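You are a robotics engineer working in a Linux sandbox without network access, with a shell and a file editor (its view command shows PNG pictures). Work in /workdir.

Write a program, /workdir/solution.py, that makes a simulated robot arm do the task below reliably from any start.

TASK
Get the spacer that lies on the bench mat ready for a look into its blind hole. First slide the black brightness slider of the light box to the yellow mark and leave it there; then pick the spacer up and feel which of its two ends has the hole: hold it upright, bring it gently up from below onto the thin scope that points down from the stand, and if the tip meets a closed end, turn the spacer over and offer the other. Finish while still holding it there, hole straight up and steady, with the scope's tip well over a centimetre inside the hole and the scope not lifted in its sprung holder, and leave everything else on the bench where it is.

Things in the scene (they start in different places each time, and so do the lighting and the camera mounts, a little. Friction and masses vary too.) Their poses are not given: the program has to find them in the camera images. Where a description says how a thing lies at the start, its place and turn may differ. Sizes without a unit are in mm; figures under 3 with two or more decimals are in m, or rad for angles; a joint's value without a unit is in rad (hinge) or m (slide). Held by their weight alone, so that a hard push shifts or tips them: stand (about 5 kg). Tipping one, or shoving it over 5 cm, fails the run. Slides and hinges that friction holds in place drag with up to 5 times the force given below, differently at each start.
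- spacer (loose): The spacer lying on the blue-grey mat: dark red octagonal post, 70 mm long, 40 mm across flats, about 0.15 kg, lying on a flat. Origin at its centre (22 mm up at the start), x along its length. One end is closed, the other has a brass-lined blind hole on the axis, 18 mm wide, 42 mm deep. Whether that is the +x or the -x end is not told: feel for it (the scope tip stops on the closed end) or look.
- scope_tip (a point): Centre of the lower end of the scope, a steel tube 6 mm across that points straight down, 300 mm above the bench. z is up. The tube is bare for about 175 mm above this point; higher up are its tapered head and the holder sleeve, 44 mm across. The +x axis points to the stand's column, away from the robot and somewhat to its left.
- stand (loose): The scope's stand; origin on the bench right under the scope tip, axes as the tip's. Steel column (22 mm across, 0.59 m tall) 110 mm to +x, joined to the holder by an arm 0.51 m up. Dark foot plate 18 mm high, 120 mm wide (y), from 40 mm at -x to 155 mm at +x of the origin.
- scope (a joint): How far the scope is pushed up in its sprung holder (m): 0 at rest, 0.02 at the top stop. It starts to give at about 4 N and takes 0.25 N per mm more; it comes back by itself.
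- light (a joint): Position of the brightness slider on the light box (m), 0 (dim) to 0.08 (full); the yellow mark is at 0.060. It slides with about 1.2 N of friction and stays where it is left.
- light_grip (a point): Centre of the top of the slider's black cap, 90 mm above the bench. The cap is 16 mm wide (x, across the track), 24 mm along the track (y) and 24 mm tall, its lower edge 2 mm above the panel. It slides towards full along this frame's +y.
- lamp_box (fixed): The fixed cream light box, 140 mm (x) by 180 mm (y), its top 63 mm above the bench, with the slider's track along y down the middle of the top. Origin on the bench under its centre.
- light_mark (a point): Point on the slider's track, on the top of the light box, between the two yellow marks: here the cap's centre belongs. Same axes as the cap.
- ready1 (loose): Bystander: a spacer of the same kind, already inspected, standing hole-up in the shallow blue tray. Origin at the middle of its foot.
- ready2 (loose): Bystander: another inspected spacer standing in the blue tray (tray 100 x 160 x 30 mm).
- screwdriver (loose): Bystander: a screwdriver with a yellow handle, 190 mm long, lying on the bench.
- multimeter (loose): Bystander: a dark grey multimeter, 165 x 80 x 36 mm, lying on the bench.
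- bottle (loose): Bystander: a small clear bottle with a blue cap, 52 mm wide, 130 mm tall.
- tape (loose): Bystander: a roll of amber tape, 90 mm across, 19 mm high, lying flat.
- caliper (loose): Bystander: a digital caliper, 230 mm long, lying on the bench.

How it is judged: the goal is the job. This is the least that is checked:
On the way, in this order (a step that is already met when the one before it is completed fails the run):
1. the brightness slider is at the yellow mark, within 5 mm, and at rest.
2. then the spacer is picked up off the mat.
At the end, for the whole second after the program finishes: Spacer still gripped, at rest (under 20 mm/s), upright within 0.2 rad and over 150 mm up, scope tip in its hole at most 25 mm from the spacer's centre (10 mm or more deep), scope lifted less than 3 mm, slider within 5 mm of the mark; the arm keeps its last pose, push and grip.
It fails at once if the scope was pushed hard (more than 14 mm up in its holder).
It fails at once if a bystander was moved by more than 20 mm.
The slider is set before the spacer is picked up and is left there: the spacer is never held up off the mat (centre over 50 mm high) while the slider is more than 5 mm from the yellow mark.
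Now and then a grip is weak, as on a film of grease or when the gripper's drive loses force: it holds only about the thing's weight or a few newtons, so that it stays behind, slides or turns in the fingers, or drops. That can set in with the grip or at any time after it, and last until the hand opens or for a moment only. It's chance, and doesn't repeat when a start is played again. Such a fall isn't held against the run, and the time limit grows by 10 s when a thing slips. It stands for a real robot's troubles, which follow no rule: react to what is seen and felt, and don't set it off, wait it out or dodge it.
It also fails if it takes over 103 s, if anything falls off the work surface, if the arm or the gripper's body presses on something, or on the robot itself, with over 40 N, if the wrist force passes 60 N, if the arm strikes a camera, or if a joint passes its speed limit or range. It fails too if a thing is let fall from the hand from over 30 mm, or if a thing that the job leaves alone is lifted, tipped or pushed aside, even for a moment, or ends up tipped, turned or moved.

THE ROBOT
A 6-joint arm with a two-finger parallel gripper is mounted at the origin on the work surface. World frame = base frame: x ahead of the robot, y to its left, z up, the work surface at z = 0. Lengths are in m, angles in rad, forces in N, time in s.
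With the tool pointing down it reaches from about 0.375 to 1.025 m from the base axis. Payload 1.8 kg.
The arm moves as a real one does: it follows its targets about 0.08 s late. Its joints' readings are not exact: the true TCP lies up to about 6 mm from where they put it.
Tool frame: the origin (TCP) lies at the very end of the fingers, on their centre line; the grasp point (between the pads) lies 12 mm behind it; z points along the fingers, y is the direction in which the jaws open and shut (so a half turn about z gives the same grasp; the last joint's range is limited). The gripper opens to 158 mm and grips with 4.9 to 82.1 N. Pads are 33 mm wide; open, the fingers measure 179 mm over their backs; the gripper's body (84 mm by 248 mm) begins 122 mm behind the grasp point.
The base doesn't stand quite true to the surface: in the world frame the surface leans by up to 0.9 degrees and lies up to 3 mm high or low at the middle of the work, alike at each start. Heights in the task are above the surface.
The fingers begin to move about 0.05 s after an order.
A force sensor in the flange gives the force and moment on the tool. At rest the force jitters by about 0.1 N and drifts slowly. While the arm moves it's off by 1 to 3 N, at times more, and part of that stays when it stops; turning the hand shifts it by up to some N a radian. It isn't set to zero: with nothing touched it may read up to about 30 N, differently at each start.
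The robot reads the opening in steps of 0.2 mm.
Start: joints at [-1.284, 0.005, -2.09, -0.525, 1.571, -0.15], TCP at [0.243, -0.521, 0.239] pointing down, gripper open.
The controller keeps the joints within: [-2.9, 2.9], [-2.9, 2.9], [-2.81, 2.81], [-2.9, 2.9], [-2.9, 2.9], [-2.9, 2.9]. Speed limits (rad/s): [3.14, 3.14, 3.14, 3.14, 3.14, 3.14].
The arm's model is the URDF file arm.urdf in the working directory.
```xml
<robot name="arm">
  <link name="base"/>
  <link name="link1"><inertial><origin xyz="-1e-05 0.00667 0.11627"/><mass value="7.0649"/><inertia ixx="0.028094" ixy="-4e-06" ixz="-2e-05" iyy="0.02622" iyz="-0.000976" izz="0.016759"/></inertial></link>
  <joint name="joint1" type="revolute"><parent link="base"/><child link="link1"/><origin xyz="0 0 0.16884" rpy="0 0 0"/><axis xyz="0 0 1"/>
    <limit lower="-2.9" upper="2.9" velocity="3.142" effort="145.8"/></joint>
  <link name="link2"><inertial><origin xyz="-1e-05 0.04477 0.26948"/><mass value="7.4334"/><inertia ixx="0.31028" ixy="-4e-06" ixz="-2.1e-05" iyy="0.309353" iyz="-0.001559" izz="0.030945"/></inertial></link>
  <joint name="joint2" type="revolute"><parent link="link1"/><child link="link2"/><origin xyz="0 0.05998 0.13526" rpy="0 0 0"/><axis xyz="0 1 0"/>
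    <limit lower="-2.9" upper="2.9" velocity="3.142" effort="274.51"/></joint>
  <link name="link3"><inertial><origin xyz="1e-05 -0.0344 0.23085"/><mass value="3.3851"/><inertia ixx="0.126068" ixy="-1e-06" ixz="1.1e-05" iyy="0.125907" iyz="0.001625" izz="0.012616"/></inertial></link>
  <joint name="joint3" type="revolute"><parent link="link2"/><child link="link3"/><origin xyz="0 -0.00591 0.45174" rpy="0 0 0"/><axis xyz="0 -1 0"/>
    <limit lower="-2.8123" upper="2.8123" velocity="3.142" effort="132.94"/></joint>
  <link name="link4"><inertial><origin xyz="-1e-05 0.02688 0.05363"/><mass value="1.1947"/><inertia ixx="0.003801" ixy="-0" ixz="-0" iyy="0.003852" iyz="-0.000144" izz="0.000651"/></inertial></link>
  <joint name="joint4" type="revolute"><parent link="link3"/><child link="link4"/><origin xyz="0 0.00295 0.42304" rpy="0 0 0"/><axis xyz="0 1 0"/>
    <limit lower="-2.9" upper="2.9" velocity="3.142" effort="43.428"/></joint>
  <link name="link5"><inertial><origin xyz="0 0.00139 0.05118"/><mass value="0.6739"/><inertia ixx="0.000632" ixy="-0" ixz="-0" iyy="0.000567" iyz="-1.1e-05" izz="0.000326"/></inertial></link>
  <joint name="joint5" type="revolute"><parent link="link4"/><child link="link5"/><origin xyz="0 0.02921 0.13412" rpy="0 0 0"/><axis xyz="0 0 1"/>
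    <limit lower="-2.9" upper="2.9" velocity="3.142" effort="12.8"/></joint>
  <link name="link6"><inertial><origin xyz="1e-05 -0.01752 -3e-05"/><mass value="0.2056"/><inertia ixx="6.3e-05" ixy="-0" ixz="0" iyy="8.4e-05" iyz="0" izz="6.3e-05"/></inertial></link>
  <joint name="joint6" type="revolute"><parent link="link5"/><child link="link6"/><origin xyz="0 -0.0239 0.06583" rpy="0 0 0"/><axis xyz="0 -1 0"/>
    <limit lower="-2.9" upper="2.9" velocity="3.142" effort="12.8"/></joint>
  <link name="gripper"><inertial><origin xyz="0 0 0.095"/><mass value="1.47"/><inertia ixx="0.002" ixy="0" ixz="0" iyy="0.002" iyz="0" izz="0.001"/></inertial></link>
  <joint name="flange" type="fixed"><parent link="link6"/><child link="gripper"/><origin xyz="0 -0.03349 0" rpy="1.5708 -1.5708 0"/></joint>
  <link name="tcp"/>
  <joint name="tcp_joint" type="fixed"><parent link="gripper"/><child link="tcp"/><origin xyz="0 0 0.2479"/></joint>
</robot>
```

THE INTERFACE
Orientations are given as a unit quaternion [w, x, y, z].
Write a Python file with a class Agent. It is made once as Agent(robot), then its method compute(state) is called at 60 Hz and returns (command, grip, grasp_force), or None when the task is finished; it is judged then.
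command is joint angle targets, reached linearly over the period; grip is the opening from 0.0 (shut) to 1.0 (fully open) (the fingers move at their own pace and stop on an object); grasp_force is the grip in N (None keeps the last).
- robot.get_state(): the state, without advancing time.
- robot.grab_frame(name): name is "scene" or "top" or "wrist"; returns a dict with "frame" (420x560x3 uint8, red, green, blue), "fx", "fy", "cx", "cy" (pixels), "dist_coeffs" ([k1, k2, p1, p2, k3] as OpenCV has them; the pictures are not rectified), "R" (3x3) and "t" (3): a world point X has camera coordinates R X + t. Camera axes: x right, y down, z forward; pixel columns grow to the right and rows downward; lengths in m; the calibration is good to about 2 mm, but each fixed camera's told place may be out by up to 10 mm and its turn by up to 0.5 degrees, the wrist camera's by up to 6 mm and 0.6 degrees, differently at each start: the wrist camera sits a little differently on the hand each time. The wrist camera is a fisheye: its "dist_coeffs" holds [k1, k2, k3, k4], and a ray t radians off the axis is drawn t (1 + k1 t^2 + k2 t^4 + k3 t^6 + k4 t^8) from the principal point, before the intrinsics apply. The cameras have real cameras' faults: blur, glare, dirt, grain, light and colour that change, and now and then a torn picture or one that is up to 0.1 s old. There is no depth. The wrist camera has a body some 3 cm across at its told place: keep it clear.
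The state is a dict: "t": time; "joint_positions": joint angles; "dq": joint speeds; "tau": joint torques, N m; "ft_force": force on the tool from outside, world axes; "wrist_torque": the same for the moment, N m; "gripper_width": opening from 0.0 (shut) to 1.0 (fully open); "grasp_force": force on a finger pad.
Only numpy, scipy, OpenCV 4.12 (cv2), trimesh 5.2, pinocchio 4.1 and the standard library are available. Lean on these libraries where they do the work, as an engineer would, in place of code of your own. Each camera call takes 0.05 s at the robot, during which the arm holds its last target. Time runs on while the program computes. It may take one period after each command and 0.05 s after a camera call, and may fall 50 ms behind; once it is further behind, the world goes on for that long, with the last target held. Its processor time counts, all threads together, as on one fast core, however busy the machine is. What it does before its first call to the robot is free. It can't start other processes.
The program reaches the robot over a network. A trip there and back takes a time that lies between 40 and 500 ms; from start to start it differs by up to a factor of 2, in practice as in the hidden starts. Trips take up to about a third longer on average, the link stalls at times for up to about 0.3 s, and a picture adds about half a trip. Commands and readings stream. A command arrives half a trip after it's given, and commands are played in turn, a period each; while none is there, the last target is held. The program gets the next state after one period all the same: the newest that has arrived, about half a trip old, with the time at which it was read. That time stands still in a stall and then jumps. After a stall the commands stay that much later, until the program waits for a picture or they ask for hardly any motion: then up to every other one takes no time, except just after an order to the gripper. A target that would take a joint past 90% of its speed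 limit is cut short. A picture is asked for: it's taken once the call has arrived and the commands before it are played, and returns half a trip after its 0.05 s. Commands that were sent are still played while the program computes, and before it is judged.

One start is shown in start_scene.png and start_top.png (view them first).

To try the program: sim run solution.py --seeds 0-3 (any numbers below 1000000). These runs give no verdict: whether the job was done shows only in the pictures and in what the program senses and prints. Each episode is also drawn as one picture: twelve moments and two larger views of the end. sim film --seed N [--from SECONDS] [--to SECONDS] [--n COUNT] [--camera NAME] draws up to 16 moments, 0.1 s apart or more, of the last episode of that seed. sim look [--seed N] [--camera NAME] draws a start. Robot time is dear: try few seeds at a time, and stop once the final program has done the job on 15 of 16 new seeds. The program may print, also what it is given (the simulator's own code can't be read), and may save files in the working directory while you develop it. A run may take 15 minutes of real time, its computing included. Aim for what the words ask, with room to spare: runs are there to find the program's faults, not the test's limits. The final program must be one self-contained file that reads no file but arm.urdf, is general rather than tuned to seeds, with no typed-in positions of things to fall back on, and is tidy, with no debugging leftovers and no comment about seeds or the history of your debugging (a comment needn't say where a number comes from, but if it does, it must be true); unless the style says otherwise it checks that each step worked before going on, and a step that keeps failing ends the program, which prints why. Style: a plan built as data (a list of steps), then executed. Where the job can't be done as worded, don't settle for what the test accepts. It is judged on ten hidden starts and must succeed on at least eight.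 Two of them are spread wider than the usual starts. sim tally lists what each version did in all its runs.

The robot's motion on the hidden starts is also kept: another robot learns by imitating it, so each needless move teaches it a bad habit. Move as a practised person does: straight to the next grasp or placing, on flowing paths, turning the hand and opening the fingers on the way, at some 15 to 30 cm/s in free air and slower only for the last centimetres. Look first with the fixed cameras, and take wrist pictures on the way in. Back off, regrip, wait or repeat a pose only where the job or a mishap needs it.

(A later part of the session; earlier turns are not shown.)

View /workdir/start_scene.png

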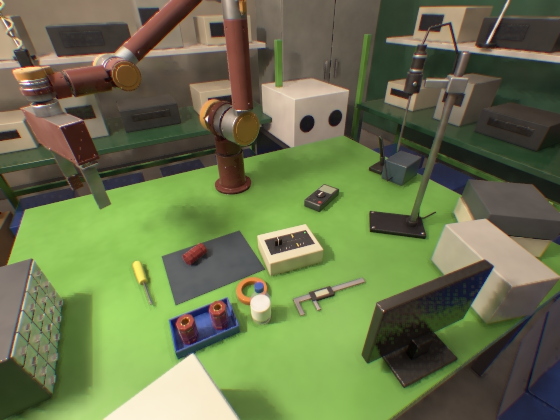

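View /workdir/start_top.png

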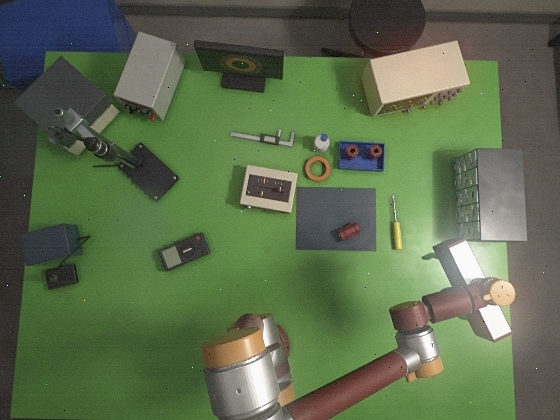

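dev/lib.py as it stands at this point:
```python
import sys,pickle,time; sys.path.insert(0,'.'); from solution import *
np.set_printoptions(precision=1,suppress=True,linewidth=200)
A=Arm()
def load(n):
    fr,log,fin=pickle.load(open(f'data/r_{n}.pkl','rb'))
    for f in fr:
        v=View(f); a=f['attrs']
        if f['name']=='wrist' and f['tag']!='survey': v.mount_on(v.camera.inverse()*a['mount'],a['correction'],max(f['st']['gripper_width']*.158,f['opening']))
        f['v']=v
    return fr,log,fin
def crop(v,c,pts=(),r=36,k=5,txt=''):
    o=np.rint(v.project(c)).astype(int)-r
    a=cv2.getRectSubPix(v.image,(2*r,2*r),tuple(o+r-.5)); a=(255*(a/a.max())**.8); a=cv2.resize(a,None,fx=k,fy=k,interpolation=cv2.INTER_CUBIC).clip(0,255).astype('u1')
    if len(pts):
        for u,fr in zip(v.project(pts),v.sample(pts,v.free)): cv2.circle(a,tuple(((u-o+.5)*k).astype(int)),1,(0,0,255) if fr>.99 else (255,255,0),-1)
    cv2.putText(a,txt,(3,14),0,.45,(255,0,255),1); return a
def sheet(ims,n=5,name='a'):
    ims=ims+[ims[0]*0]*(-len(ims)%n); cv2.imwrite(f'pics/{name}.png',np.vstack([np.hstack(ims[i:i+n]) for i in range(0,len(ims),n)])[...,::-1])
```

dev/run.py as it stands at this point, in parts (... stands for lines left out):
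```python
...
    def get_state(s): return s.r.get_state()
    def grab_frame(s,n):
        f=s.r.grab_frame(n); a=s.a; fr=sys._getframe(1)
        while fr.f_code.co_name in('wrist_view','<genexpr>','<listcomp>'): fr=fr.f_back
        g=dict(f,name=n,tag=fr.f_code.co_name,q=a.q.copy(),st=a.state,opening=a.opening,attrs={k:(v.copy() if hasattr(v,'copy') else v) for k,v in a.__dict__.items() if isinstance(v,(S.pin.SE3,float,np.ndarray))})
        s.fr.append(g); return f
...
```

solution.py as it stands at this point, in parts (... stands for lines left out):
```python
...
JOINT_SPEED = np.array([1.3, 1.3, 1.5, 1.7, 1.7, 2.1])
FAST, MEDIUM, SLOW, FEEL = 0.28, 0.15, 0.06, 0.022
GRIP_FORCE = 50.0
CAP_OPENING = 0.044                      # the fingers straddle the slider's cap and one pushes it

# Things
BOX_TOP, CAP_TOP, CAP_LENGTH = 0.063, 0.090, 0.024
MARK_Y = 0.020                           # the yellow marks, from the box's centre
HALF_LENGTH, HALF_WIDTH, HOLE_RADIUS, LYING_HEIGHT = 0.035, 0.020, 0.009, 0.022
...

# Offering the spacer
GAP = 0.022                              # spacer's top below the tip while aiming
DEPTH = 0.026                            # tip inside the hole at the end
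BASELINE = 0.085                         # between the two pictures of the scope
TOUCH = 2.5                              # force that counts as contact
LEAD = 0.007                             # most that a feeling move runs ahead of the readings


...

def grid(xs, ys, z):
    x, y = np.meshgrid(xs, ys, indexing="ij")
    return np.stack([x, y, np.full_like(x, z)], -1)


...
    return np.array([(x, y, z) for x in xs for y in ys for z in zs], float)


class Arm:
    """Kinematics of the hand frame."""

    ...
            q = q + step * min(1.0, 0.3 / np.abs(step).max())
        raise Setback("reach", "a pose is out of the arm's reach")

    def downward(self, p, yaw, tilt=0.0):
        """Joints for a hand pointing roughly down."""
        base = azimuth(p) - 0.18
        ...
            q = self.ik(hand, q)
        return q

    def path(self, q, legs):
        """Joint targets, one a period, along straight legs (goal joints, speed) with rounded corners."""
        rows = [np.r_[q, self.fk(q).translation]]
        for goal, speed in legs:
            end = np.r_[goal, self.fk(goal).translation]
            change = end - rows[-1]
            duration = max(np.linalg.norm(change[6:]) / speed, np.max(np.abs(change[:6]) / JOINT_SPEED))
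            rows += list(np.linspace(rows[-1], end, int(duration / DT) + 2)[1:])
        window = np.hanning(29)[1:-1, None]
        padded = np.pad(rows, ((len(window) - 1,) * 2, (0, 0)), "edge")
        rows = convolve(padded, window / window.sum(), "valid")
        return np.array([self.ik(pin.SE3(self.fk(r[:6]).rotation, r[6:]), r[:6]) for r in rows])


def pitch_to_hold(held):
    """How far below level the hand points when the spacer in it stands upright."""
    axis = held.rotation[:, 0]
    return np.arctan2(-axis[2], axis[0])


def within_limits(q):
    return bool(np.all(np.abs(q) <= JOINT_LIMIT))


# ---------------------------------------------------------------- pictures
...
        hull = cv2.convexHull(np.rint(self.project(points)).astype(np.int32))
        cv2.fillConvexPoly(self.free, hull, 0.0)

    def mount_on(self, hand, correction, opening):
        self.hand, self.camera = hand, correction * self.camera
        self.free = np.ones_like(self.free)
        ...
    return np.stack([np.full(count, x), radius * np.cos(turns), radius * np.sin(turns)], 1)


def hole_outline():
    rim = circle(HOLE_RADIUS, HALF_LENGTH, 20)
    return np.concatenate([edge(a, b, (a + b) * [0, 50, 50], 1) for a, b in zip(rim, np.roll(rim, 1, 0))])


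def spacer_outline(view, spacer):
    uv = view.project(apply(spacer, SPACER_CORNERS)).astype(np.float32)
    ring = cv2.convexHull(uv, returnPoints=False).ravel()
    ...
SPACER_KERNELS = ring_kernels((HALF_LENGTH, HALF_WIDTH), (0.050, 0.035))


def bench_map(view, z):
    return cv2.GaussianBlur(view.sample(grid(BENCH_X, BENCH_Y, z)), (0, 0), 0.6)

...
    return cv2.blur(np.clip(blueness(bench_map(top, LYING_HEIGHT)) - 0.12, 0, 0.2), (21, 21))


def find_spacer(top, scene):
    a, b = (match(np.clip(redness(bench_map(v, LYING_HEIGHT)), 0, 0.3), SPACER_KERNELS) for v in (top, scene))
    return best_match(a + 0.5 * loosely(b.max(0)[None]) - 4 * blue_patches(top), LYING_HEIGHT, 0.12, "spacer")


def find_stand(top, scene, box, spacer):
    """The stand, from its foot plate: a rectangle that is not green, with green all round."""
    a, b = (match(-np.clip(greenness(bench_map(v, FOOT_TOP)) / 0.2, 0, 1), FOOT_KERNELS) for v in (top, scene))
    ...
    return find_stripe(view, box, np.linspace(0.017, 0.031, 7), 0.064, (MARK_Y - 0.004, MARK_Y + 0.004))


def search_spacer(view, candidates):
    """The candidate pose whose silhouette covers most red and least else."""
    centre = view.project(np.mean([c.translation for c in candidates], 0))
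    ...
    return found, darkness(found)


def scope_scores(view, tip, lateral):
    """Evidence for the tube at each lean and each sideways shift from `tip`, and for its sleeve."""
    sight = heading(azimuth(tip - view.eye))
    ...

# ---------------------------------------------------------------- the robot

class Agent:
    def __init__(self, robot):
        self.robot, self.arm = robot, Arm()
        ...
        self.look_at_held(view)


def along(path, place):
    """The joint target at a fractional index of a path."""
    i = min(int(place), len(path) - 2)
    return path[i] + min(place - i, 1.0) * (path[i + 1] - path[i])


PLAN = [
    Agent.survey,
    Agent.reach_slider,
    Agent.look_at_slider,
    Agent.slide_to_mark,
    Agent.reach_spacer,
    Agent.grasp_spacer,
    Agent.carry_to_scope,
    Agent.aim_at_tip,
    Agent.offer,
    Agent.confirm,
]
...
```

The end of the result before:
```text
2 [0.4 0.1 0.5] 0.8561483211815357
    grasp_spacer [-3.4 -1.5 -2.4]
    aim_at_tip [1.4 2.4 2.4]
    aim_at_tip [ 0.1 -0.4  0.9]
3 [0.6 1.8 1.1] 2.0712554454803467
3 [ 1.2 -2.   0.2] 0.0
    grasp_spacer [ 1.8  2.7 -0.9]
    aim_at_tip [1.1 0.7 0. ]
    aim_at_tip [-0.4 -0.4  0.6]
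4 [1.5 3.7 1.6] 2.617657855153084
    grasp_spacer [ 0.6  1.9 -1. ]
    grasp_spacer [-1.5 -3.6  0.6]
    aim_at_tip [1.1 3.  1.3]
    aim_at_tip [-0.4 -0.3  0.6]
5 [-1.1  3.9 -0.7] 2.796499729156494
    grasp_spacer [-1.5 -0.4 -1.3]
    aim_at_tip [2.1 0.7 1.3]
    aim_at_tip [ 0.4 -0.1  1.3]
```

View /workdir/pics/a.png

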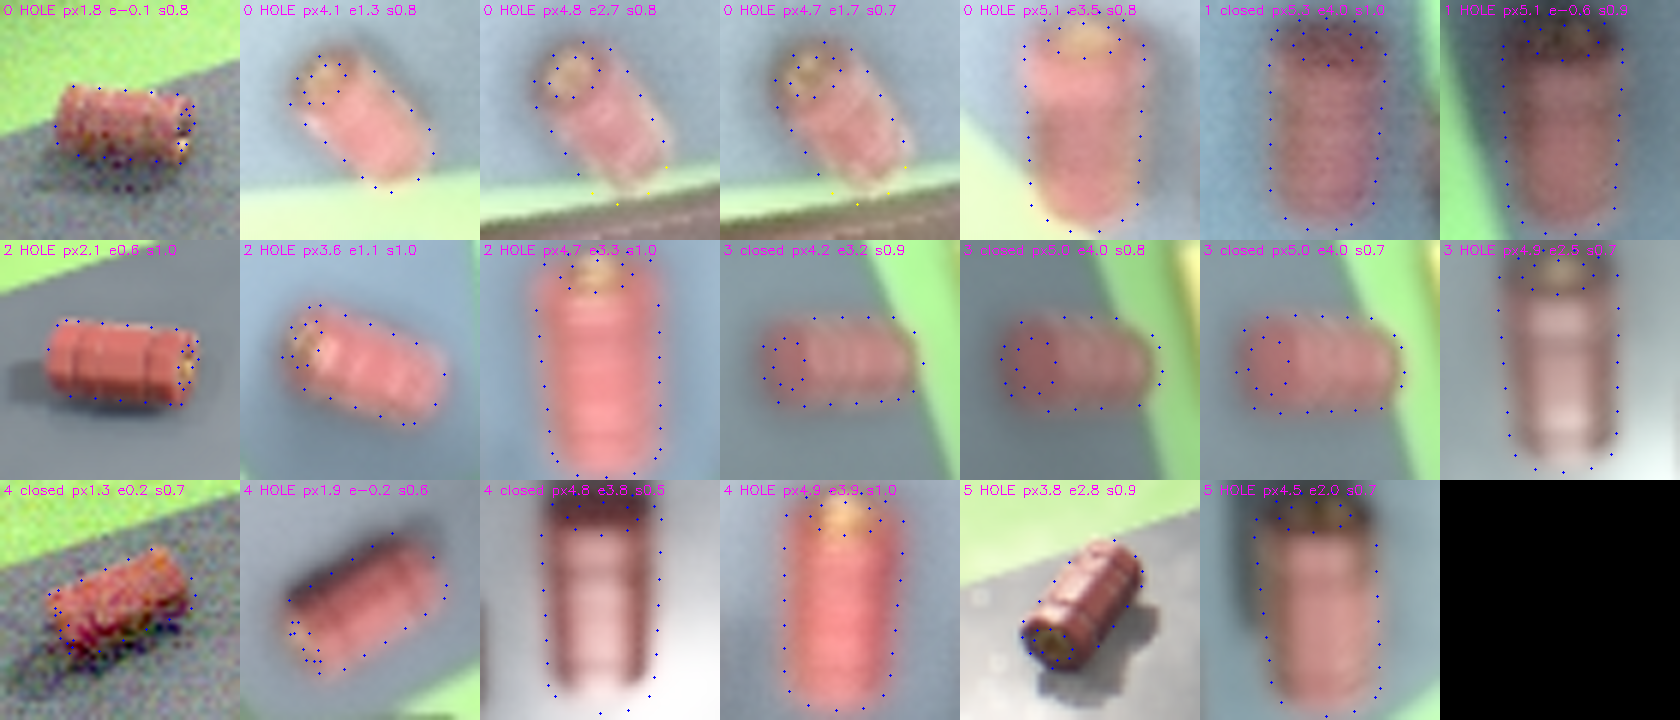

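```bash
cd /workdir; cat > dev/t9.py <<'E'
from lib import *
np.set_printoptions(precision=3)
def feat(v,T):
    end,px=end_in_view(v,T)
    body=np.median(v.sample(apply(T,np.concatenate([circle(0.012, x) for x in (-0.02, -0.01, 0, 0.01)]))),0)
    ring=apply(T,[(x,y,-.02) for x in (-.06,.06) for y in (-.03,0,.03)]+[(x,y,-.02) for x in(-.02,.02) for y in(-.045,.045)])
    mat=np.median(v.sample(ring),0); n=np.cross(mat,body); n/=np.linalg.norm(n); n*=np.sign(n[1])
    o=[];o2=[]
    for dx in(-.003,0,.003):
        b=v.sample(apply(T,np.concatenate([circle(r,end*.035+dx) for r in(.004,.008)]))).mean(0)
        o.append(b@n/(b.mean()+15)); o2.append(np.log((b[1]+10)/(b[2]+10))-np.log((body[1]+10)/(body[2]+10)))
    return np.array(o),np.array(o2)
R=[]
for n in sys.argv[1:]:
    fr,log,fin=load(n); S=fin['spacer']
    for f in fr:
        v=f['v']
        if f['name']=='top' or f['tag'] in('aim_at_tip','confirm') or (f['name']=='wrist' and f['tag']=='survey'): continue
        if v.sample(apply(S,SPACER_CORNERS),v.free).mean()<.6: continue
        T,sh=locate_lying(v,S); e,px=end_in_view(v,T)
        if px>1.2: R.append((e,round(px,1),n,f['name'],*feat(v,T),round(e*hole_evidence(v,T),1)))
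for r in sorted(R,key=lambda r:r[:2]): print(*r)
E
python3 dev/t9.py 0 1 2 3 4 5
cat > dev/t10.py <<'E'
from lib import *
fr,log,fin=load(2); sc=fr[1]['v']; w=fr[3]['v']; q0=log[0][0]['joint_positions']; rng=np.random.default_rng(0)
res=[]
for i in range(150):
    S=pose([rng.uniform(.37,.52),rng.uniform(-.34,-.19),.022],rng.uniform(0,np.pi)); B=pose([rng.uniform(.43,.64),rng.uniform(-.03,.1),0],rng.uniform(-.55,.55))
    ab=A.downward(apply(B,[0,-.015,.14]),azimuth(B.rotation[:,0])); P=A.path(q0,[(ab,.28)])
    px=lambda q,o:end_in_view(w.moved_to(A.fk(q),o),S)[1]
    res.append([end_in_view(sc,S)[1],px(q0,.158),px(ab,.1)]+[max(px(q,o) for q in P[len(P)//5:-len(P)//5:8]) for o in(.1,.044,.158)])
r=np.array(res); need=(np.clip(r[:,:3]-1,0,9).sum(1)<1.5); print(need.mean(),[(r[need,k]>2.2).mean() for k in(3,4,5)],(r[need,3:5].max(1)>2.2).mean())
E
python3 dev/t10.py
```

```text
-1.0 1.3 4 scene [0.014 0.083 0.041] [0.024 0.166 0.083] -0.2
-1.0 4.2 3 wrist [-0.027 -0.026 -0.024] [-0.044 -0.039 -0.034] -3.2
-1.0 4.8 4 wrist [-0.053 -0.037 -0.018] [-0.068 -0.038 -0.014] -3.8
-1.0 5.0 3 wrist [-0.026 -0.026 -0.026] [-0.037 -0.034 -0.032] -4.0
-1.0 5.0 3 wrist [-0.022 -0.022 -0.022] [-0.038 -0.034 -0.032] -4.0
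-1.0 5.3 1 wrist [-0.032 -0.025 -0.019] [-0.058 -0.043 -0.032] -4.0
1.0 1.8 0 scene [0.03  0.034 0.024] [0.047 0.052 0.032] -0.1
1.0 1.9 4 wrist [0.063 0.073 0.073] [0.084 0.089 0.078] -0.2
1.0 2.1 2 scene [0.103 0.144 0.118] [0.143 0.207 0.136] 0.6
1.0 3.6 2 wrist [0.095 0.101 0.095] [0.151 0.153 0.128] 1.1
1.0 3.8 5 scene [0.179 0.189 0.152] [0.33  0.348 0.278] 2.8
1.0 4.1 0 wrist [0.083 0.091 0.093] [0.137 0.145 0.14 ] 1.3
1.0 4.5 5 wrist [0.075 0.102 0.105] [0.142 0.177 0.158] 2.0
1.0 4.7 0 wrist [0.075 0.09  0.098] [0.118 0.14  0.15 ] 1.7
1.0 4.7 2 wrist [0.129 0.14  0.128] [0.203 0.209 0.171] 3.3
1.0 4.8 0 wrist [0.079 0.09  0.095] [0.128 0.143 0.146] 2.7
1.0 4.9 3 wrist [0.057 0.07  0.072] [0.094 0.11  0.108] 2.5
1.0 4.9 4 wrist [0.164 0.172 0.16 ] [0.27  0.27  0.231] 3.9
1.0 5.1 0 wrist [0.106 0.108 0.092] [0.175 0.173 0.141] 3.5
1.0 5.1 1 wrist [0.027 0.045 0.046] [0.049 0.074 0.069] -0.6
0.14 [np.float64(0.7142857142857143), np.float64(0.9523809523809523), np.float64(0.6666666666666666)] 0.9523809523809523
```

```bash
cd /workdir; cat > dev/p2.py <<'E'
s=open('solution.py').read()
def rep(a,b):
    global s
    assert s.count(a)==1,(s.count(a),a); s=s.replace(a,b)
def between(a,b,new):
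    global s
    i=s.index(a); j=s.index(b,i) if b else len(s); s=s[:i]+new+s[j:]
rep("CAP_OPENING = 0.044                      # the fingers straddle the slider's cap and one pushes it",
"""CAP_OPENING = 0.044                      # the fingers straddle the slider's cap and one pushes it
GIVE = 0.0011                            # how far the arm yields per newton on a pushing pad""")
rep("DEPTH = 0.026 ","DEPTH = 0.027 ")
rep("LEAD = 0.007                             # most that a feeling move runs ahead of the readings",
"""LEAD = 0.008                             # most that a feeling move runs ahead of the readings
SEARCH = (0.007, -0.014, 0.020, -0.026)  # shifts along the line of sight after touching the rim""")
rep("    def downward(self",'''    def spheres(self, q):
        """Centres and radii of spheres that cover the hand, then the arm from the wrist to the shoulder."""
        hand = self.fk(q)
        joints = [self.data.oMi[i] for i in range(6, 1, -1)]
        chain = [joints[0].translation, joints[1].translation, joints[2].translation,
                 apply(joints[3], [0, -0.034, 0.423]), apply(joints[3], [0, -0.034, 0]),
                 apply(joints[4], [0, 0.045, 0.452]), apply(joints[4], [0, 0.045, 0])]
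        counts, radii = (2, 3, 2, 9, 2, 9), (0.045, 0.045, 0.05, 0.045, 0.075, 0.07)
        links = [np.linspace(a, b, n) for a, b, n in zip(chain, chain[1:], counts)]
        return np.concatenate([apply(hand, HAND_SPHERES[:, :3]), *links]), np.r_[HAND_SPHERES[:, 3], np.repeat(radii, counts)]

    def downward(self''')
rep("class Arm:",'''FINGER_SPHERES = np.c_[corners((0,), (-0.04, 0.04), (0, -0.04, -0.08)), np.full(6, 0.018)]
BODY_SPHERES = np.c_[corners((0,), np.linspace(-0.095, 0.095, 5), (-0.155, -0.205)), np.full(10, 0.042)]
HAND_SPHERES = np.r_[FINGER_SPHERES, BODY_SPHERES, [(0.0725, 0.005, -0.217, 0.025)]]


class Arm:''')
rep("    def path(self, q, legs):",'''    def between(self, row):
        """Joints for a row (joints, position): the turn that the joints give, at the position."""
        return self.ik(pin.SE3(self.fk(row[:6]).rotation, row[6:]), row[:6])

    def row(self, q):
        return np.r_[q, self.fk(q).translation]

    def path(self, q, legs):''')
rep("rows = [np.r_[q, self.fk(q).translation]]","rows = [self.row(q)]"); rep("end = np.r_[goal, self.fk(goal).translation]","end = self.row(goal)")
between("        rows = convolve(padded","\n\ndef pitch_to_hold",'''        return np.array([self.between(row) for row in convolve(padded, window / window.sum(), "valid")])
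''')
rep('''def within_limits(q):
    return bool(np.all(np.abs(q) <= JOINT_LIMIT))
''','''def along(path, place):
    """The joint target at a fractional index of a path."""
    i = min(int(place), len(path) - 2)
    return path[i] + min(place - i, 1.0) * (path[i + 1] - path[i])


def clearance(centres, radii, stand, box):
    """The least gap between the robot's spheres and the stand, the light box and the bench."""
    x, y, z = apply(stand.inverse(), centres).T
    rods = ((0, TIP_HEIGHT, 0.475, 0.003), (0, 0.5, 0.72, 0.03), (COLUMN_X, 0, 0.59, 0.015), (0.055, 0.5, 0.52, 0.03))
    to_stand = [np.sqrt((x - at) ** 2 + y ** 2 + (z - np.clip(z, low, high)) ** 2) - r - radii for at, low, high, r in rods]
    bulk = slice(len(FINGER_SPHERES), None)
    outside = np.abs(apply(box.inverse(), centres[bulk])) - [0.07, 0.09, CAP_TOP]
    to_box = np.linalg.norm(np.clip(outside, 0, None), axis=1) - radii[bulk]
    return min(np.min(to_stand), to_box.min(), np.min(z[bulk] - radii[bulk]) - 0.036)
''')
rep("    def mount_on(self",'''    def hide_spheres(self, centres, radii):
        distances = np.linalg.norm(centres - self.eye, axis=1)
        for uv, size in zip(self.project(centres), self.focal[0] * (radii + 0.015) / distances):
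            cv2.circle(self.free, tuple(np.rint(uv).astype(int)), int(size), 0.0, -1)

    def shows(self, points):
        """The share of the points that the robot does not hide."""
        return self.sample(points, self.free).mean()

    def mount_on(self''')
between("def bench_map","def match",'''def bench_map(view, z, image=None):
    return cv2.GaussianBlur(view.sample(grid(BENCH_X, BENCH_Y, z), image), (0, 0), 0.6)


''')
between("def find_spacer(","def find_stand",'''def spacer_scores(view, z):
    red = np.clip(redness(bench_map(view, z)), 0, 0.3) * bench_map(view, z, view.free)
    return match(red, SPACER_KERNELS)


def find_spacer(top, scene):
    """The lying spacer, and a map of where the bench has other red things."""
    a, b = (spacer_scores(v, LYING_HEIGHT) for v in (top, scene))
    blue = blue_patches(top)
    spacer = best_match(a + 0.5 * loosely(b.max(0)[None]) - 4 * blue, LYING_HEIGHT, 0.12, "spacer")
    others = ((a.max(0) > 0.08) | (blue > 0.03)) & (distance_from(spacer.translation) > 0.06)
    return spacer, maximum_filter(others, 7)


def support_height(points, stand, box):
    """The height of what lies under the points: the bench, the stand's foot or the light box."""
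    on_foot = np.all(np.abs(apply(stand.inverse(), points)[..., :2] - [FOOT_CENTRE, 0]) < [0.0975, 0.06], -1)
    on_box = np.all(np.abs(apply(box.inverse(), points)[..., :2]) < [0.07, 0.09], -1)
    return FOOT_TOP * on_foot + BOX_TOP * on_box


def find_fallen(views, others, stand, box):
    """The spacer wherever it has come to rest, lying or standing."""
    floor = support_height(grid(BENCH_X, BENCH_Y, 0.0), stand, box)
    scores = [spacer_scores(v, floor + LYING_HEIGHT).max(0) for v in views]
    shown = [bench_map(v, floor + LYING_HEIGHT, v.free) for v in views]
    agreed = sum(0.5 * (s + maximum_filter(s, 5)) for s in scores) / (sum(shown) + 0.4)
    p = best_match((agreed * ~others)[None], 0.0, 0.06, "spacer").translation
    p[2] = support_height(p, stand, box)
    ways = [(LYING_HEIGHT, yaw, 0.0) for yaw in YAWS[::2]] + [(HALF_LENGTH, 0.0, -np.pi / 2)]
    shifts = corners(*[np.linspace(-0.021, 0.021, 7)] * 2, (0,))
    candidates = [pose(p + shift + height * UP, yaw, pitch) for height, yaw, pitch in ways for shift in shifts]
    fits = [silhouette_scores(v, candidates).reshape(len(ways), -1) for v in views
            if v.shows(apply(pose(p + LYING_HEIGHT * UP), SPACER_CORNERS)) > 0.5]
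    if not fits:
        raise Setback("unseen", "the arm hides the spacer")
    way = np.argmax(sum(fit.max(1) for fit in fits))
    return candidates[way * len(shifts) + np.argmax(sum(fit[way] for fit in fits))]


''')
rep('np.stack([x, y, np.full_like(x, z)], -1)','np.stack([x, y, np.zeros_like(x) + z], -1)')
between("def search_spacer","def scope_scores",'''def silhouette_scores(view, candidates):
    """For each candidate pose, how well its silhouette covers what is red and nothing else."""
    centre = np.mean([c.translation for c in candidates], 0)
    half = int(0.09 * view.focal[0] / np.linalg.norm(centre - view.eye)) + 4
    origin = np.rint(view.project(centre)) - half
    crop = (2 * half, 2 * half), tuple(origin + half - 0.5)
    red = redness(cv2.GaussianBlur(cv2.getRectSubPix(view.image, *crop), (0, 0), 0.8))
    free = cv2.getRectSubPix(view.free, *crop)
    level = max(0.4 * np.percentile(red * free, 99), 0.03)
    gain = cv2.resize(np.clip(red / level - 0.6, -0.6, 1) * free, None, fx=2, fy=2)
    outlines = view.project(np.array([apply(c, SPACER_CORNERS) for c in candidates])) - origin
    scores = []
    for outline in np.rint((2 * outlines + 0.5) * 8).astype(np.int32):
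        mask = cv2.fillConvexPoly(np.zeros(gain.shape, np.uint8), cv2.convexHull(outline), 1, shift=3)
        scores.append(cv2.mean(gain, mask)[0] * cv2.countNonZero(mask))
    return np.array(scores) / half ** 2


def is_standing(spacer):
    return abs(spacer.rotation[2, 0]) > 0.7


def locate_spacer(view, guess):
    """A resting spacer's pose from one picture, given a guess good to some 25 mm, and the share that fits."""
    standing = is_standing(guess)
    for span, count, turns in ((0.028, 9, (0,)), (0.006, 3, (0,) if standing else np.linspace(-0.48, 0.48, 9))):
        shifts = corners(*[np.linspace(-span, span, count)] * 2, (0,))
        candidates = [pin.SE3(pose(UP, a).rotation @ guess.rotation, guess.translation + d) for d in shifts for a in turns]
        guess = candidates[silhouette_scores(view, candidates).argmax()]
    sigma = [1e-5, 0.005, 0.005, 1e-5, 1e-5, 1e-5] if standing else [0.005, 0.005, 1e-5, 1e-5, 1e-5, 0.1]
    red = view.image[..., 0] - view.image[..., 1]
    return fit_outline(view, red, spacer_outline(view, guess), guess, np.array(sigma), (4, 2.5, 1.5))


def end_in_view(view, spacer):
    """Which end faces the camera (+1 or -1), and how many pixels high a brass bush in it would look."""
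    eye = apply(spacer.inverse(), view.eye)
    end = np.sign(eye[0])
    shown = view.shows(apply(spacer, circle(0.018, end * HALF_LENGTH))) > 0.9 and view.shows(apply(spacer, SPACER_CORNERS)) > 0.7
    return end, shown * 0.024 * (abs(eye[0]) - HALF_LENGTH) * view.focal[0] / (eye @ eye)


def hole_evidence(view, spacer):
    """How strongly the picture says that the hole is in the +x end (negative: in the -x end).

    Blur and shade only mix the colours of the spacer and its background; brass lies off their plane.
    """
    end, pixels = end_in_view(view, spacer)
    if pixels < 1.7:
        return 0.0
    body = view.sample(apply(spacer, np.concatenate([circle(0.012, x) for x in (-0.02, -0.01, 0, 0.01, 0.02)])))
    around = view.sample(spacer.translation + circle(0.06)[:, [1, 2, 0]] - 0.02 * UP)
    bush = view.sample(apply(spacer, np.concatenate([circle(r, end * HALF_LENGTH) for r in (0.004, 0.008)]))).mean(0)
    around = np.median(around, 0)
    around[1] = min(around[1], around[2])
    off_plane = np.cross(around, np.median(body, 0))
    brass = bush @ off_plane / (np.linalg.norm(off_plane) + 1e-6) / (bush.mean() + 15)
    return end * np.clip((brass - 0.017) / 0.035, -1, 1) * min(pixels - 1, 4)


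def locate_hole(view, spacer):
    """The held spacer's pose with its hole laid on the dark spot in its upper end, and how dark that is."""
    shifts = grid(np.linspace(-0.005, 0.005, 41), np.linspace(-0.003, 0.003, 25), 0.0).reshape(-1, 1, 3)
    light = brightness(view.image)
    core, bush = (view.sample(apply(spacer, shifts + np.concatenate([circle(r, HALF_LENGTH) for r in radii])), light)
                  for radii in ((0.003, 0.006), (0.0105, 0.012)))
    darkness = 1 - core.mean(1) / np.sort(bush, 1)[:, :24].mean(1)
    weights = np.clip(darkness - darkness.max() + 0.04, 0, None)
    return spacer * pose(np.average(shifts[:, 0], 0, weights)), darkness.max()


def held_shift(view, spacer):
    """How far the held spacer's silhouette lies from where it should: (slide, turn)."""
    changes = [(x, a) for x in np.arange(-0.024, 0.025, 0.002) for a in (0, -0.8, 0.8)]
    return changes[silhouette_scores(view, [spacer * pose([x, 0, 0], 0.0, a) for x, a in changes]).argmax()]


''')
between("def hole_outline","def spacer_outline","")
between("class Agent:",None,'''Grasp = namedtuple("Grasp", "high above near at end")


class Agent:
    def __init__(self, robot):
        self.robot, self.arm = robot, Arm()
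        self.state = robot.get_state()
        self.forces = deque(maxlen=12)
        self.q = np.array(self.state["joint_positions"])
        self.opening = self.wanted_opening = FULL_OPENING
        self.finger_speed = 0.15
        self.via = []                    # legs that the next move begins with
        self.job = self.execute(PLAN)

    def compute(self, state):
        self.state = state
        self.forces.append(state["ft_force"])
        try:
            next(self.job)
        except StopIteration:
            return None
        stride = self.finger_speed * DT
        self.opening += np.clip(self.wanted_opening - self.opening, -stride, stride)
        return self.q, self.opening / FULL_OPENING, GRIP_FORCE

    def execute(self, plan):
        pending, setbacks = deque(plan), Counter()
        while pending:
            step = pending.popleft()
            try:
                yield from step(self)
            except Setback as setback:
                print(f"{self.state['t']:.1f} s, {step.__name__}: {setback}")
                setbacks[step, setback.kind] += 1
                remedy = REMEDIES.get(setback.kind)
                if remedy is None or setbacks[step, setback.kind] >= remedy.tries:
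                    print(f"Giving up in {step.__name__}: {setback}")
                    return
                if remedy.resume is None:
                    pending.extendleft([step, *reversed(remedy.steps)])
                else:
                    pending = deque(remedy.steps + plan[plan.index(remedy.resume):])
        print("Done: the spacer is on the scope, hole up.")

    # ---- senses

    def width(self):
        return self.state["gripper_width"] * FULL_OPENING

    def position(self):
        return self.arm.fk(self.state["joint_positions"]).translation

    def force(self, count=4):
        return np.mean(list(self.forces)[-count:], 0)

    def fixed_view(self, name):
        view = View(self.robot.grab_frame(name))
        view.hide_spheres(*self.arm.spheres(self.q))
        return view

    def wrist_view(self, settle=0.1):
        yield from self.wait(settle)
        view = View(self.robot.grab_frame("wrist"))
        view.mount_on(view.camera.inverse() * self.mount, self.correction, max(self.width(), self.opening))
        return view

    def check_hold(self):
        if not 0.036 < self.width() < 0.046:
            raise Setback("lost", "the spacer is not between the fingers")

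    def bump_watch(self):
        """A watch for a move that should touch nothing."""
        baseline = self.force(12)

        def watch():
            if np.linalg.norm(self.force() - baseline) > 15:
                raise Setback("lost", "the fingers ran into something")
        return watch

    # ---- motion

    def wait(self, seconds):
        for _ in range(round(seconds / DT)):
            yield

    def start_path(self, legs):
        via, self.via = self.via, []
        path = self.arm.path(self.q, via + list(legs))
        if np.any(np.abs(path) > JOINT_LIMIT + 0.02):
            raise Setback("reach", "a move would take a joint out of its range")
        return path

    def move(self, *legs, watch=None):
        """Follow the legs; if `watch` raises a Setback, brake along the path first."""
        path = self.start_path(legs)
        for i, self.q in enumerate(path):
            yield
            try:
                if watch:
                    watch()
            except Setback:
                for place in i + np.cumsum(np.linspace(1, 0, 15)):
                    self.q = along(path, place)
                    yield
                raise

    def feel(self, goal, speed=FEEL):
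        """Move towards `goal`, never far ahead of the force readings; say whether something was touched."""
        baseline = self.force(12)
        path = self.start_path([(goal, speed)])
        place, rate, stalled = 0.0, 1.0, 0.0
        while stalled < 1.5:
            self.check_hold()
            if np.linalg.norm(self.force() - baseline) > TOUCH:
                yield from self.wait(0.15)
                if np.linalg.norm(self.force(8) - baseline) > TOUCH:
                    break
            lead = np.linalg.norm(self.arm.fk(self.q).translation - self.position())
            if place >= len(path) and lead < 0.002:
                return False
            rate += 0.3 * (np.clip((LEAD - lead) / 0.002, 0, 1) - rate)
            stalled = stalled + DT if rate < 0.05 or place >= len(path) else 0.0
            place += rate
            self.q = along(path, place)
            yield
        return True

    def push(self, leg, direction, goal):
        """Follow the leg until the hand, which yields to its load, will rest at `goal` along `direction`."""
        path = self.start_path([leg])
        place, rate, load, waited = 0.0, 1.0, 0.0, 0.0
        while place < len(path) and waited < 0.8:
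            load += 0.2 * (min(self.state["grasp_force"], 4.0) - load)
            remaining = direction @ (goal - self.arm.fk(self.q).translation) + GIVE * load
            if remaining < 0.0002:
                if direction @ (goal - self.position()) < 0.012:
                    return
                waited += DT
            else:
                rate = min(np.sqrt(remaining / 0.012), 1.0, rate + 0.1)
                place += rate
                self.q = along(path, place)
            yield

    def set_fingers(self, opening, speed=0.15):
        self.wanted_opening, self.finger_speed = opening, speed

    def close_fingers(self):
        """Close until the fingers have come to rest."""
        self.set_fingers(0.0, 0.12)
        start, widths = self.width(), deque(maxlen=6)
        deadline = self.state["t"] + 2.5
        while self.state["t"] < deadline:
            yield
            if not widths or self.state["t"] > widths[-1][0]:
                widths.append((self.state["t"], self.width()))
            if self.width() < start - 0.004 and len(widths) == 6 and np.ptp([w for _, w in widths]) < 0.0005:
                break
        self.opening = 0.0

    def is_clear(self, *stops):
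        """Whether the straight legs through these joint positions keep within limits and off the fixtures."""
        rows = [self.arm.row(q) for q in stops]
        try:
            poses = [self.arm.between(row) for a, b in zip(rows, rows[1:])
                     for row in np.linspace(a, b, 2 + int(np.abs(b - a) @ ([2] * 6 + [20] * 3)))[1:]]
        except Setback:
            return False
        return all(np.all(np.abs(q) <= JOINT_LIMIT) and clearance(*self.arm.spheres(q), self.stand, self.box) > 0.004
                   for q in poses)

    def route_to(self, goal):
        """Legs to `goal` from the end of the pending ones: straight if that is clear, else by way of the mat."""
        start = self.via[-1][0] if self.via else self.q
        if self.is_clear(start, goal):
            return [(goal, FAST)]
        for share in (0.5, 1.0, 0.0):
            row = self.arm.row(start + share * (goal - start))
            for inward in (0.3, 0.6, 1.0):
                try:
                    stop = self.arm.between(np.r_[row[:6], row[6:] + inward * (self.home + 0.2 * UP - row[6:])])
                except Setback:
                    continue
                if self.is_clear(start, stop, goal):
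                    return [(stop, FAST), (goal, FAST)]
        return None

    # ---- the slider

    def survey(self):
        """Find everything with the fixed cameras and calibrate the wrist camera on the hand."""
        top, scene = self.fixed_view("top"), self.fixed_view("scene")
        self.wrist = View(self.robot.grab_frame("wrist"))
        hand = self.arm.fk(self.state["joint_positions"])
        self.mount = self.wrist.camera * hand
        self.correction, share = calibrate_wrist(self.wrist, hand)
        if share < 0.45:
            raise Setback("unseen", "the hand is not recognised in the wrist picture")
        self.wrist.mount_on(hand, self.correction, FULL_OPENING)
        self.box = find_box(top, scene)
        self.spacer, self.other_reds = find_spacer(top, scene)
        self.stand = find_stand(top, scene, self.box, self.spacer)
        self.home, self.evidence = self.spacer.translation.copy(), 0.0
        self.weigh_ends(scene)
        self.weigh_ends(self.wrist)
        yield

    def weigh_ends(self, view):
        """Add what a picture shows of the resting spacer's ends; return the pose seen, if any."""
        if view.shows(apply(self.spacer, SPACER_CORNERS)) < 0.7:
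            return None
        seen, share = locate_spacer(view, self.spacer)
        if share < 0.4:
            return None
        self.evidence += hole_evidence(view, seen)
        return seen

    def on_track(self, y, height, x=0.0):
        """Joints for the grasp point above the slider's track, jaws along it."""
        return self.arm.downward(apply(self.box, [x, y, height]), azimuth(self.box.rotation[:, 0]))

    def reach_slider(self):
        """Go to the slider; if the spacer's ends will not show from there, look at them on the way."""
        above = self.on_track(-0.02, CAP_TOP + 0.05, -0.028)
        self.set_fingers(CAP_OPENING, 0.2)

        def pixels(q):
            return end_in_view(self.wrist.moved_to(self.arm.fk(q), CAP_OPENING), self.spacer)[1]

        if abs(self.evidence) < 1.2 and pixels(above) < 2.8:
            path = self.arm.path(self.q, [(above, FAST)])
            stop = max(path[len(path) // 4:-len(path) // 5:8], key=pixels)
            if pixels(stop) > max(2.0, pixels(above) + 0.5):
                yield from self.move((stop, FAST))
                self.weigh_ends((yield from self.wrist_view()))
        yield from self.move((above, FAST))

    def read_slider(self, view, slack, ys):
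        """Refit the box; return where along the track the cap (None if unseen) and the mark are."""
        box, share = fit_box(view, self.box, slack)
        if share < 0.3:
            raise Setback("unseen", "the light box is not recognised in the wrist picture")
        self.box = box
        (cap, cap_contrast), (mark, mark_contrast) = find_cap(view, box, ys), find_mark(view, box)
        return cap if cap_contrast > 4 else None, mark if mark_contrast > 8 else MARK_Y

    def look_at_slider(self):
        view = yield from self.wrist_view()
        self.cap, self.mark = self.read_slider(view, 0.012, (-0.044, 0.044))
        if self.cap is None:
            raise Setback("unseen", "the slider's cap is not seen")
        self.weigh_ends(view)
        self.via = [(self.on_track(self.cap, CAP_TOP + 0.022), MEDIUM), (self.on_track(self.cap, CAP_TOP), 0.08)]
        self.way = np.sign(self.mark - self.cap)
        self.aim = self.mark + self.way * CAP_PLAY

    def slide_to_mark(self):
        beyond = self.on_track(self.aim + self.way * 0.018, CAP_TOP)
        yield from self.push((beyond, SLOW), self.way * self.box.rotation[:, 1], apply(self.box, [0, self.aim, CAP_TOP]))

    def check_slider(self):
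        view = yield from self.wrist_view()
        cap, self.mark = self.read_slider(view, 0.003, (self.mark - 0.012, self.mark + 0.012))
        hand = apply(self.box.inverse(), view.hand.translation)[1]
        miss = self.mark - (hand - self.way * CAP_PLAY if cap is None else cap)
        if abs(miss) > 0.0022:
            self.aim = hand + miss + (np.sign(miss) - self.way) * CAP_PLAY
            self.way = np.sign(miss)
            raise Setback("off mark", f"the slider is {1000 * abs(miss):.1f} mm from the mark")
        print(f"The slider is {1000 * abs(miss):.1f} mm from the mark.")
        self.weigh_ends(view)
        self.set_fingers(0.08, 0.2)
        self.via = [(self.on_track(hand, CAP_TOP + 0.055), MEDIUM)]

    # ---- picking up

    def grasp_at(self, centre, yaw, tilt, end=1):
        """A grasp and the way in to it, or None if that is not clear."""
        back = -hand_pose(centre, yaw, tilt).rotation[:, 2]
        try:
            joints = [self.arm.downward(centre + offset, yaw, tilt)
                      for offset in (0.07 * back + 0.045 * UP, 0.06 * back, 0.015 * back, 0 * back)]
        except Setback:
            return None
        comfortable = all(abs(q[2]) < 2.71 and q[3] > -2.5 and abs(q[5] - joints[0][5]) < 1 and abs(q[5]) < JOINT_LIMIT[5]
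                          for q in joints)
        return Grasp(*joints, end) if comfortable and self.is_clear(*joints) else None

    def grasps(self):
        """Ways to take the spacer, best first: the hand leans over the hole's end, camera on that side."""
        if self.evidence < 0:
            self.spacer, self.evidence = self.spacer * pose([0, 0, 0], np.pi), -self.evidence
        centre, axis = self.spacer.translation + 0.002 * UP, self.spacer.rotation[:, 0]
        if is_standing(self.spacer):
            options = [(azimuth(centre) + turn, tilt, np.sign(axis[2]))
                       for tilt in (0.8, 0.65) for turn in (1.0, 0.6, 1.4, 0.2, -0.4, -1.0)]
        else:
            options = [(azimuth(end * axis) + twist, -lean, end)
                       for end, leans in ((1, (0.35, 0.28, 0.2, 0.13)), (1, (0.55, 0.75)), (-1, (0.2, 0.5, 0.75)))
                       for twist in (0, -0.1, 0.1, -0.2, 0.2, -0.29, 0.29) for lean in leans]
        return filter(None, (self.grasp_at(centre, *option) for option in options))

    def reach_spacer(self):
        for grasp in self.grasps():
            route = self.route_to(grasp.high)
            if route:
                self.set_fingers(0.08)
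                yield from self.move(*route, (grasp.above, MEDIUM))
                return
        raise Setback("reach", "there is no clear way to the spacer")

    def grasp_spacer(self):
        for _ in range(2):
            seen = self.weigh_ends((yield from self.wrist_view()))
            if seen is not None:
                break
        else:
            raise Setback("lost", "the spacer is not where it was seen")
        self.spacer = seen
        facing = self.arm.fk(self.q).rotation
        grasp = next((g for g in self.grasps() if abs(g.at[5] - self.q[5]) < 1.2 or g.end < 0), None)
        if grasp is None or np.linalg.norm(pin.log3(facing.T @ self.arm.fk(grasp.at).rotation)) > 0.8:
            self.via = [(self.arm.ik(pose(0.05 * UP) * self.arm.fk(self.q), self.q), MEDIUM)]
            raise Setback("other end", "the spacer has to be taken from another side")
        self.set_fingers(0.062)
        yield from self.move((grasp.near, MEDIUM), (grasp.at, SLOW), watch=self.bump_watch())
        yield from self.close_fingers()
        self.via = [(grasp.high, 0.2)]
        self.check_hold()
        held = self.arm.fk(grasp.at).inverse() * self.spacer * pose([0, 0, 0], 0.0 if grasp.end > 0 else np.pi)
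        self.held = pose(held.translation * [1, 0, 1], 0.0, pitch_to_hold(held))
        if grasp.end < 0:
            raise Setback("closed end", "the spacer could only be taken closed end up")

    # ---- offering

    def under_tip(self, gap, left=0.0, back=0.0):
        """Joints for the spacer's top `gap` below the scope's tip, and left of it and short of it as the hand sees it."""
        top = self.tip - gap * UP
        q = self.arm.offering(top, self.held, self.dip)
        if left or back:
            right = self.arm.fk(q).rotation[:, 1]
            q = self.arm.offering(top - left * right - back * np.cross(UP, right), self.held, self.dip)
        return q

    def carry_to_scope(self):
        self.tip, self.rim_touches = apply(self.stand, [0, 0, TIP_HEIGHT]), 0
        for self.dip in (0.6, 0.75, 0.9, 1.05):
            beside = self.under_tip(GAP + 0.012, BASELINE)
            if abs(beside[2]) < 2.6:
                break
        yield from self.move(*(self.route_to(beside) or [(beside, FAST)]), watch=self.check_hold)

    def look_at_held(self, view):
        """Check that the spacer has not moved in the fingers; return its pose in the hand and whether a hole shows."""
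        self.check_hold()
        spacer = view.hand * self.held
        slide, turn = held_shift(view, spacer)
        if abs(slide) > 0.007 or turn:
            raise Setback("slipped", "the spacer has moved in the fingers")
        seen, darkness = locate_hole(view, spacer)
        return (view.hand.inverse() * seen, True) if darkness > 0.15 else (self.held, False)

    def aim_at_tip(self):
        """Place the tip from two pictures, one beside it and one under it."""
        first = yield from self.wrist_view(0.25)
        self.held, _ = self.look_at_held(first)
        self.tip, _ = locate_scope([first], self.tip, 0.035)
        yield from self.move((self.under_tip(GAP), 0.2), watch=self.check_hold)
        for _ in range(3):
            second = yield from self.wrist_view(0.15)
            self.held, self.hole_shows = self.look_at_held(second)
            tip, clarity = locate_scope([first, second], self.tip, 0.035)
            if clarity > 0.1 and np.linalg.norm(tip - self.tip) < 0.035:
                self.tip = tip
                return
        raise Setback("no scope", "the scope is not recognised")

    def offer(self):
        """Bring the spacer gently up onto the scope and feel whether the tip goes in."""
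        self.via.append((self.under_tip(0.014), 0.04))
        if (yield from self.feel(self.under_tip(-DEPTH))):
            if not self.hole_shows or self.rim_touches == len(SEARCH):
                raise Setback("closed end", "the tip met a closed end")
            raise Setback("rim", "the tip met the rim of the hole")

    def confirm(self):
        """The spacer has to sit as it did, with the tube running down into the middle of its top."""
        for _ in range(3):
            view = yield from self.wrist_view()
            self.look_at_held(view)
            top = apply(view.hand * self.held, [HALF_LENGTH, 0, 0])
            tube, clarity = locate_scope([view], top, 0.02)
            if clarity > 0.1 and np.linalg.norm(tube - top) < HOLE_RADIUS:
                return
        raise Setback("no scope", "the scope is not seen in the hole")

    # ---- remedies

    def shift_aim(self):
        """Come off the rim and aim nearer or further: the distance is what the pictures give least well."""
        yield from self.move((self.under_tip(0.012), SLOW), watch=self.check_hold)
        self.look_at_held((yield from self.wrist_view()))
        self.tip = self.tip + SEARCH[self.rim_touches] * np.cross(UP, self.arm.fk(self.q).rotation[:, 1])
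        self.rim_touches += 1
        yield from self.move((self.under_tip(0.014), SLOW), watch=self.check_hold)

    def withdraw(self):
        """Let the next move begin by leaving the scope, or by rising from the bench."""
        hand = self.arm.fk(self.q).translation
        if hand[2] > 0.2 and np.linalg.norm((hand - self.stand.translation)[:2]) < 0.06:
            self.via = [(self.under_tip(0.035), 0.08), (self.under_tip(0.04, 0.03, 0.05), MEDIUM)]
        elif hand[2] < 0.13 and not self.via:
            raised = pin.SE3(self.arm.fk(self.q).rotation, np.r_[hand[:2], 0.14])
            self.via = [(self.arm.ik(raised, self.q), MEDIUM)]
        yield from ()

    def set_down(self):
        """Lay the spacer where it first lay, let go and rise."""
        lean = pitch_to_hold(self.held)
        for turn in (-1.0, -0.5, 0.0, -1.5, 0.5, 1.0):
            grasp = self.grasp_at(self.home + 0.002 * UP, azimuth(self.home) + turn, -lean)
            route = grasp and self.route_to(grasp.high)
            if route:
                break
        else:
            raise Setback("reach", "there is no clear way to set the spacer down")
        low = self.arm.fk(grasp.at)
        yield from self.move(*route, (self.arm.ik(pose(0.022 * UP) * low, grasp.at), MEDIUM), watch=self.check_hold)
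        yield from self.wait(0.3)
        yield from self.feel(self.arm.ik(pose(-0.004 * UP) * low, grasp.at))
        self.opening = self.width()
        self.set_fingers(0.08, 0.12)
        yield from self.wait(0.35)
        self.spacer = pose(self.home, azimuth(low.rotation[:, 0]))
        self.via = [(grasp.high, MEDIUM)]

    def turn_over(self):
        """Joint 6 cannot turn the leaning hand over, so the spacer is laid down and taken by its other end."""
        yield from self.set_down()
        self.evidence = -6.0

    def find_again(self):
        """Look for the spacer from where the hand is, and failing that from above the mat."""
        self.opening = max(self.width(), self.opening)
        self.set_fingers(0.08)
        yield from self.move(*self.via[-1:])
        for last in (False, True):
            wrist = yield from self.wrist_view(0.6)
            views = [self.fixed_view("top"), self.fixed_view("scene"), wrist]
            try:
                self.spacer = find_fallen(views, self.other_reds, self.stand, self.box)
                break
            except Setback:
                if last:
                    raise
            lookout = self.arm.downward(self.home + 0.25 * UP, azimuth(self.home))
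            yield from self.move(*(self.route_to(lookout) or [(lookout, FAST)]))
        self.evidence = 0.0
        for view in views:
            self.weigh_ends(view)


PLAN = [
    Agent.survey,
    Agent.reach_slider,
    Agent.look_at_slider,
    Agent.slide_to_mark,
    Agent.check_slider,
    Agent.reach_spacer,
    Agent.grasp_spacer,
    Agent.carry_to_scope,
    Agent.aim_at_tip,
    Agent.offer,
    Agent.confirm,
]

# For each kind of setback: the steps to take, where the plan resumes (None: at the step
# that failed), and how many such failures of one step end the program.
Remedy = namedtuple("Remedy", "steps resume tries")
REMEDIES = {
    "unseen": Remedy([], None, 4),
    "off mark": Remedy([], Agent.slide_to_mark, 5),
    "other end": Remedy([], Agent.reach_spacer, 4),
    "lost": Remedy([Agent.withdraw, Agent.find_again], Agent.reach_spacer, 4),
    "slipped": Remedy([Agent.withdraw, Agent.set_down, Agent.find_again], Agent.reach_spacer, 3),
    "closed end": Remedy([Agent.withdraw, Agent.turn_over], Agent.reach_spacer, 3),
    "rim": Remedy([Agent.shift_aim], Agent.offer, 9),
    "no scope": Remedy([Agent.withdraw], Agent.carry_to_scope, 3),
}
''')
rep("BOX_TOP, CAP_TOP, CAP_LENGTH = 0.063, 0.090, 0.024","BOX_TOP, CAP_TOP = 0.063, 0.090\nCAP_PLAY = (CAP_OPENING - 0.024) / 2      # between the cap and each finger")
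open('solution.py','w').write(s)
E
python3 dev/p2.py; sed -i "s/in('wrist_view',/in('wrist_view','fixed_view',/" dev/run.py
cat > dev/t11.py <<'E'
from lib import *
for n in sys.argv[1:]:
    fr,log,fin=load(n); S=fin['spacer']; print('run',n)
    for f in fr:
        v=f['v']
        if f['tag'] in('aim_at_tip','confirm','shift_aim'):
            P=v.hand*f['attrs']['held']; t0=time.time(); T,d=locate_hole(v,P); top=apply(T,[.035,0,0])
            o=locate_scope([v],top,.02) if f['tag']=='confirm' else (top,0)
            print('  ',f['tag'],(v.hand.inverse()*T).translation*1000,round(d,2),np.array(held_shift(v,P))*1000,np.array(held_shift(v,P*pose([.012,0,0])))*1000,(o[0]-top)*1000,o[1],round(time.time()-t0,3))
        elif f['name']!='top' and not (f['name']=='wrist' and f['tag']=='survey') and v.shows(apply(S,SPACER_CORNERS))>.7:
            T,sh=locate_spacer(v,S); print('  ',f['tag'],f['name'],np.array(end_in_view(v,T)),round(hole_evidence(v,T),1),round(sh,2))
E
python3 dev/t11.py 0 1 2 3 4 5
```

```text
run 0
   survey scene [1.  1.8] 0.6 0.83
   grip_slider wrist [1.  4.1] 3.1 0.9
   slide_to_mark wrist [1.  4.8] 3.8 0.83
   slide_to_mark wrist [1.  4.7] 3.7 0.88
   grasp_spacer wrist [1.  5.1] 4.0 0.83
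   aim_at_tip [ 0.6 -0.   1.9] 0.39 [ -4. 800.] [-16. 800.] [0. 0. 0.] 0 0.022
   aim_at_tip [ 0.5 -0.   1.9] 0.41 [  2. 800.] [-10. 800.] [0. 0. 0.] 0 0.018
   confirm [0.7 0.1 2.3] 0.41 [  2. 800.] [-10. 800.] [-0.2  0.   0. ] 0.3396945 0.028
run 1
   survey scene [ 1. -0.] 0.0 0.8
   grasp_spacer wrist [-1.   5.3] 3.8 0.91
   grasp_spacer wrist [1.  5.1] 3.1 0.93
   aim_at_tip [ 1.9 -1.   1.4] 0.55 [ 10. 800.] [ -2. 800.] [0. 0. 0.] 0 0.016
   aim_at_tip [ 1.9 -1.1  1.4] 0.55 [ 10. 800.] [ -2. 800.] [0. 0. 0.] 0 0.016
   confirm [ 1.8 -1.1  2.8] 0.45 [  6. 800.] [ -6. 800.] [0.7 0.2 0. ] 0.26444012 0.025
run 2
   survey scene [1.  2.1] 1.1 0.96
   reach_slider wrist [1.  3.6] 2.6 0.97
   look_at_slider wrist [1. 0.] 0.0 1.0
   grasp_spacer wrist [1.  4.7] 3.7 1.0
   aim_at_tip [0.5 0.1 2. ] 0.6 [  6. 800.] [ -6. 800.] [0. 0. 0.] 0 0.016
   aim_at_tip [ 0.6 -0.   1.9] 0.53 [  4. 800.] [ -8. 800.] [0. 0. 0.] 0 0.016
   confirm [ 0.9 -0.   1.8] 0.46 [  4. 800.] [ -8. 800.] [ 1.  -0.1  0. ] 0.3260859 0.024
run 3
   survey scene [-1.   1.2] 0.0 0.99
   look_at_slider wrist [-1.   4.2] 3.2 0.94
   slide_to_mark wrist [-1.  5.] 4.0 0.81
   slide_to_mark wrist [-1.  5.] 4.0 0.79
   grasp_spacer wrist [1.  4.9] 3.9 0.74
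   aim_at_tip [2.7 0.  1.1] 0.49 [ 10. 800.] [ -2. 800.] [0. 0. 0.] 0 0.015
   aim_at_tip [ 2.7 -0.   1.2] 0.49 [ 12. 800.] [  0. 800.] [0. 0. 0.] 0 0.015
   confirm [ 2.9 -0.1  1.1] 0.45 [  8. 800.] [ -4. 800.] [-0.1 -0.   0. ] 0.2895059 0.023
run 4
   survey scene [-1.   1.3] 0.0 0.65
   look_at_slider wrist [1.  1.9] 0.9 0.53
   slide_to_mark wrist [1. 0.] 0.0 0.8
   grasp_spacer wrist [-1.   4.7] 3.7 0.62
   grasp_spacer wrist [1.  4.9] 3.9 1.0
   aim_at_tip [ 1.1 -0.2  1.7] 0.52 [  4. 800.] [ -8. 800.] [0. 0. 0.] 0 0.015
   aim_at_tip [ 1.2 -0.3  1.7] 0.49 [  4. 800.] [ -8. 800.] [0. 0. 0.] 0 0.015
   confirm [ 1.6 -0.2  1.5] 0.53 [  2. 800.] [-10. 800.] [-0.1 -0.   0. ] 0.37240827 0.023
run 5
   survey scene [1.  3.8] 2.8 0.89
   grasp_spacer wrist [1.  4.5] 3.5 0.74
   aim_at_tip [ 2.2 -0.3  1.3] 0.37 [ 12. 800.] [  0. 800.] [0. 0. 0.] 0 0.016
   aim_at_tip [ 2.3 -0.3  1.3] 0.37 [ 10. 800.] [ -2. 800.] [0. 0. 0.] 0 0.015
   confirm [ 2.7 -1.   1.1] 0.25 [   2. -800.] [ -10. -800.] [-1.7 -0.5  0. ] 0.2771295 0.023
```

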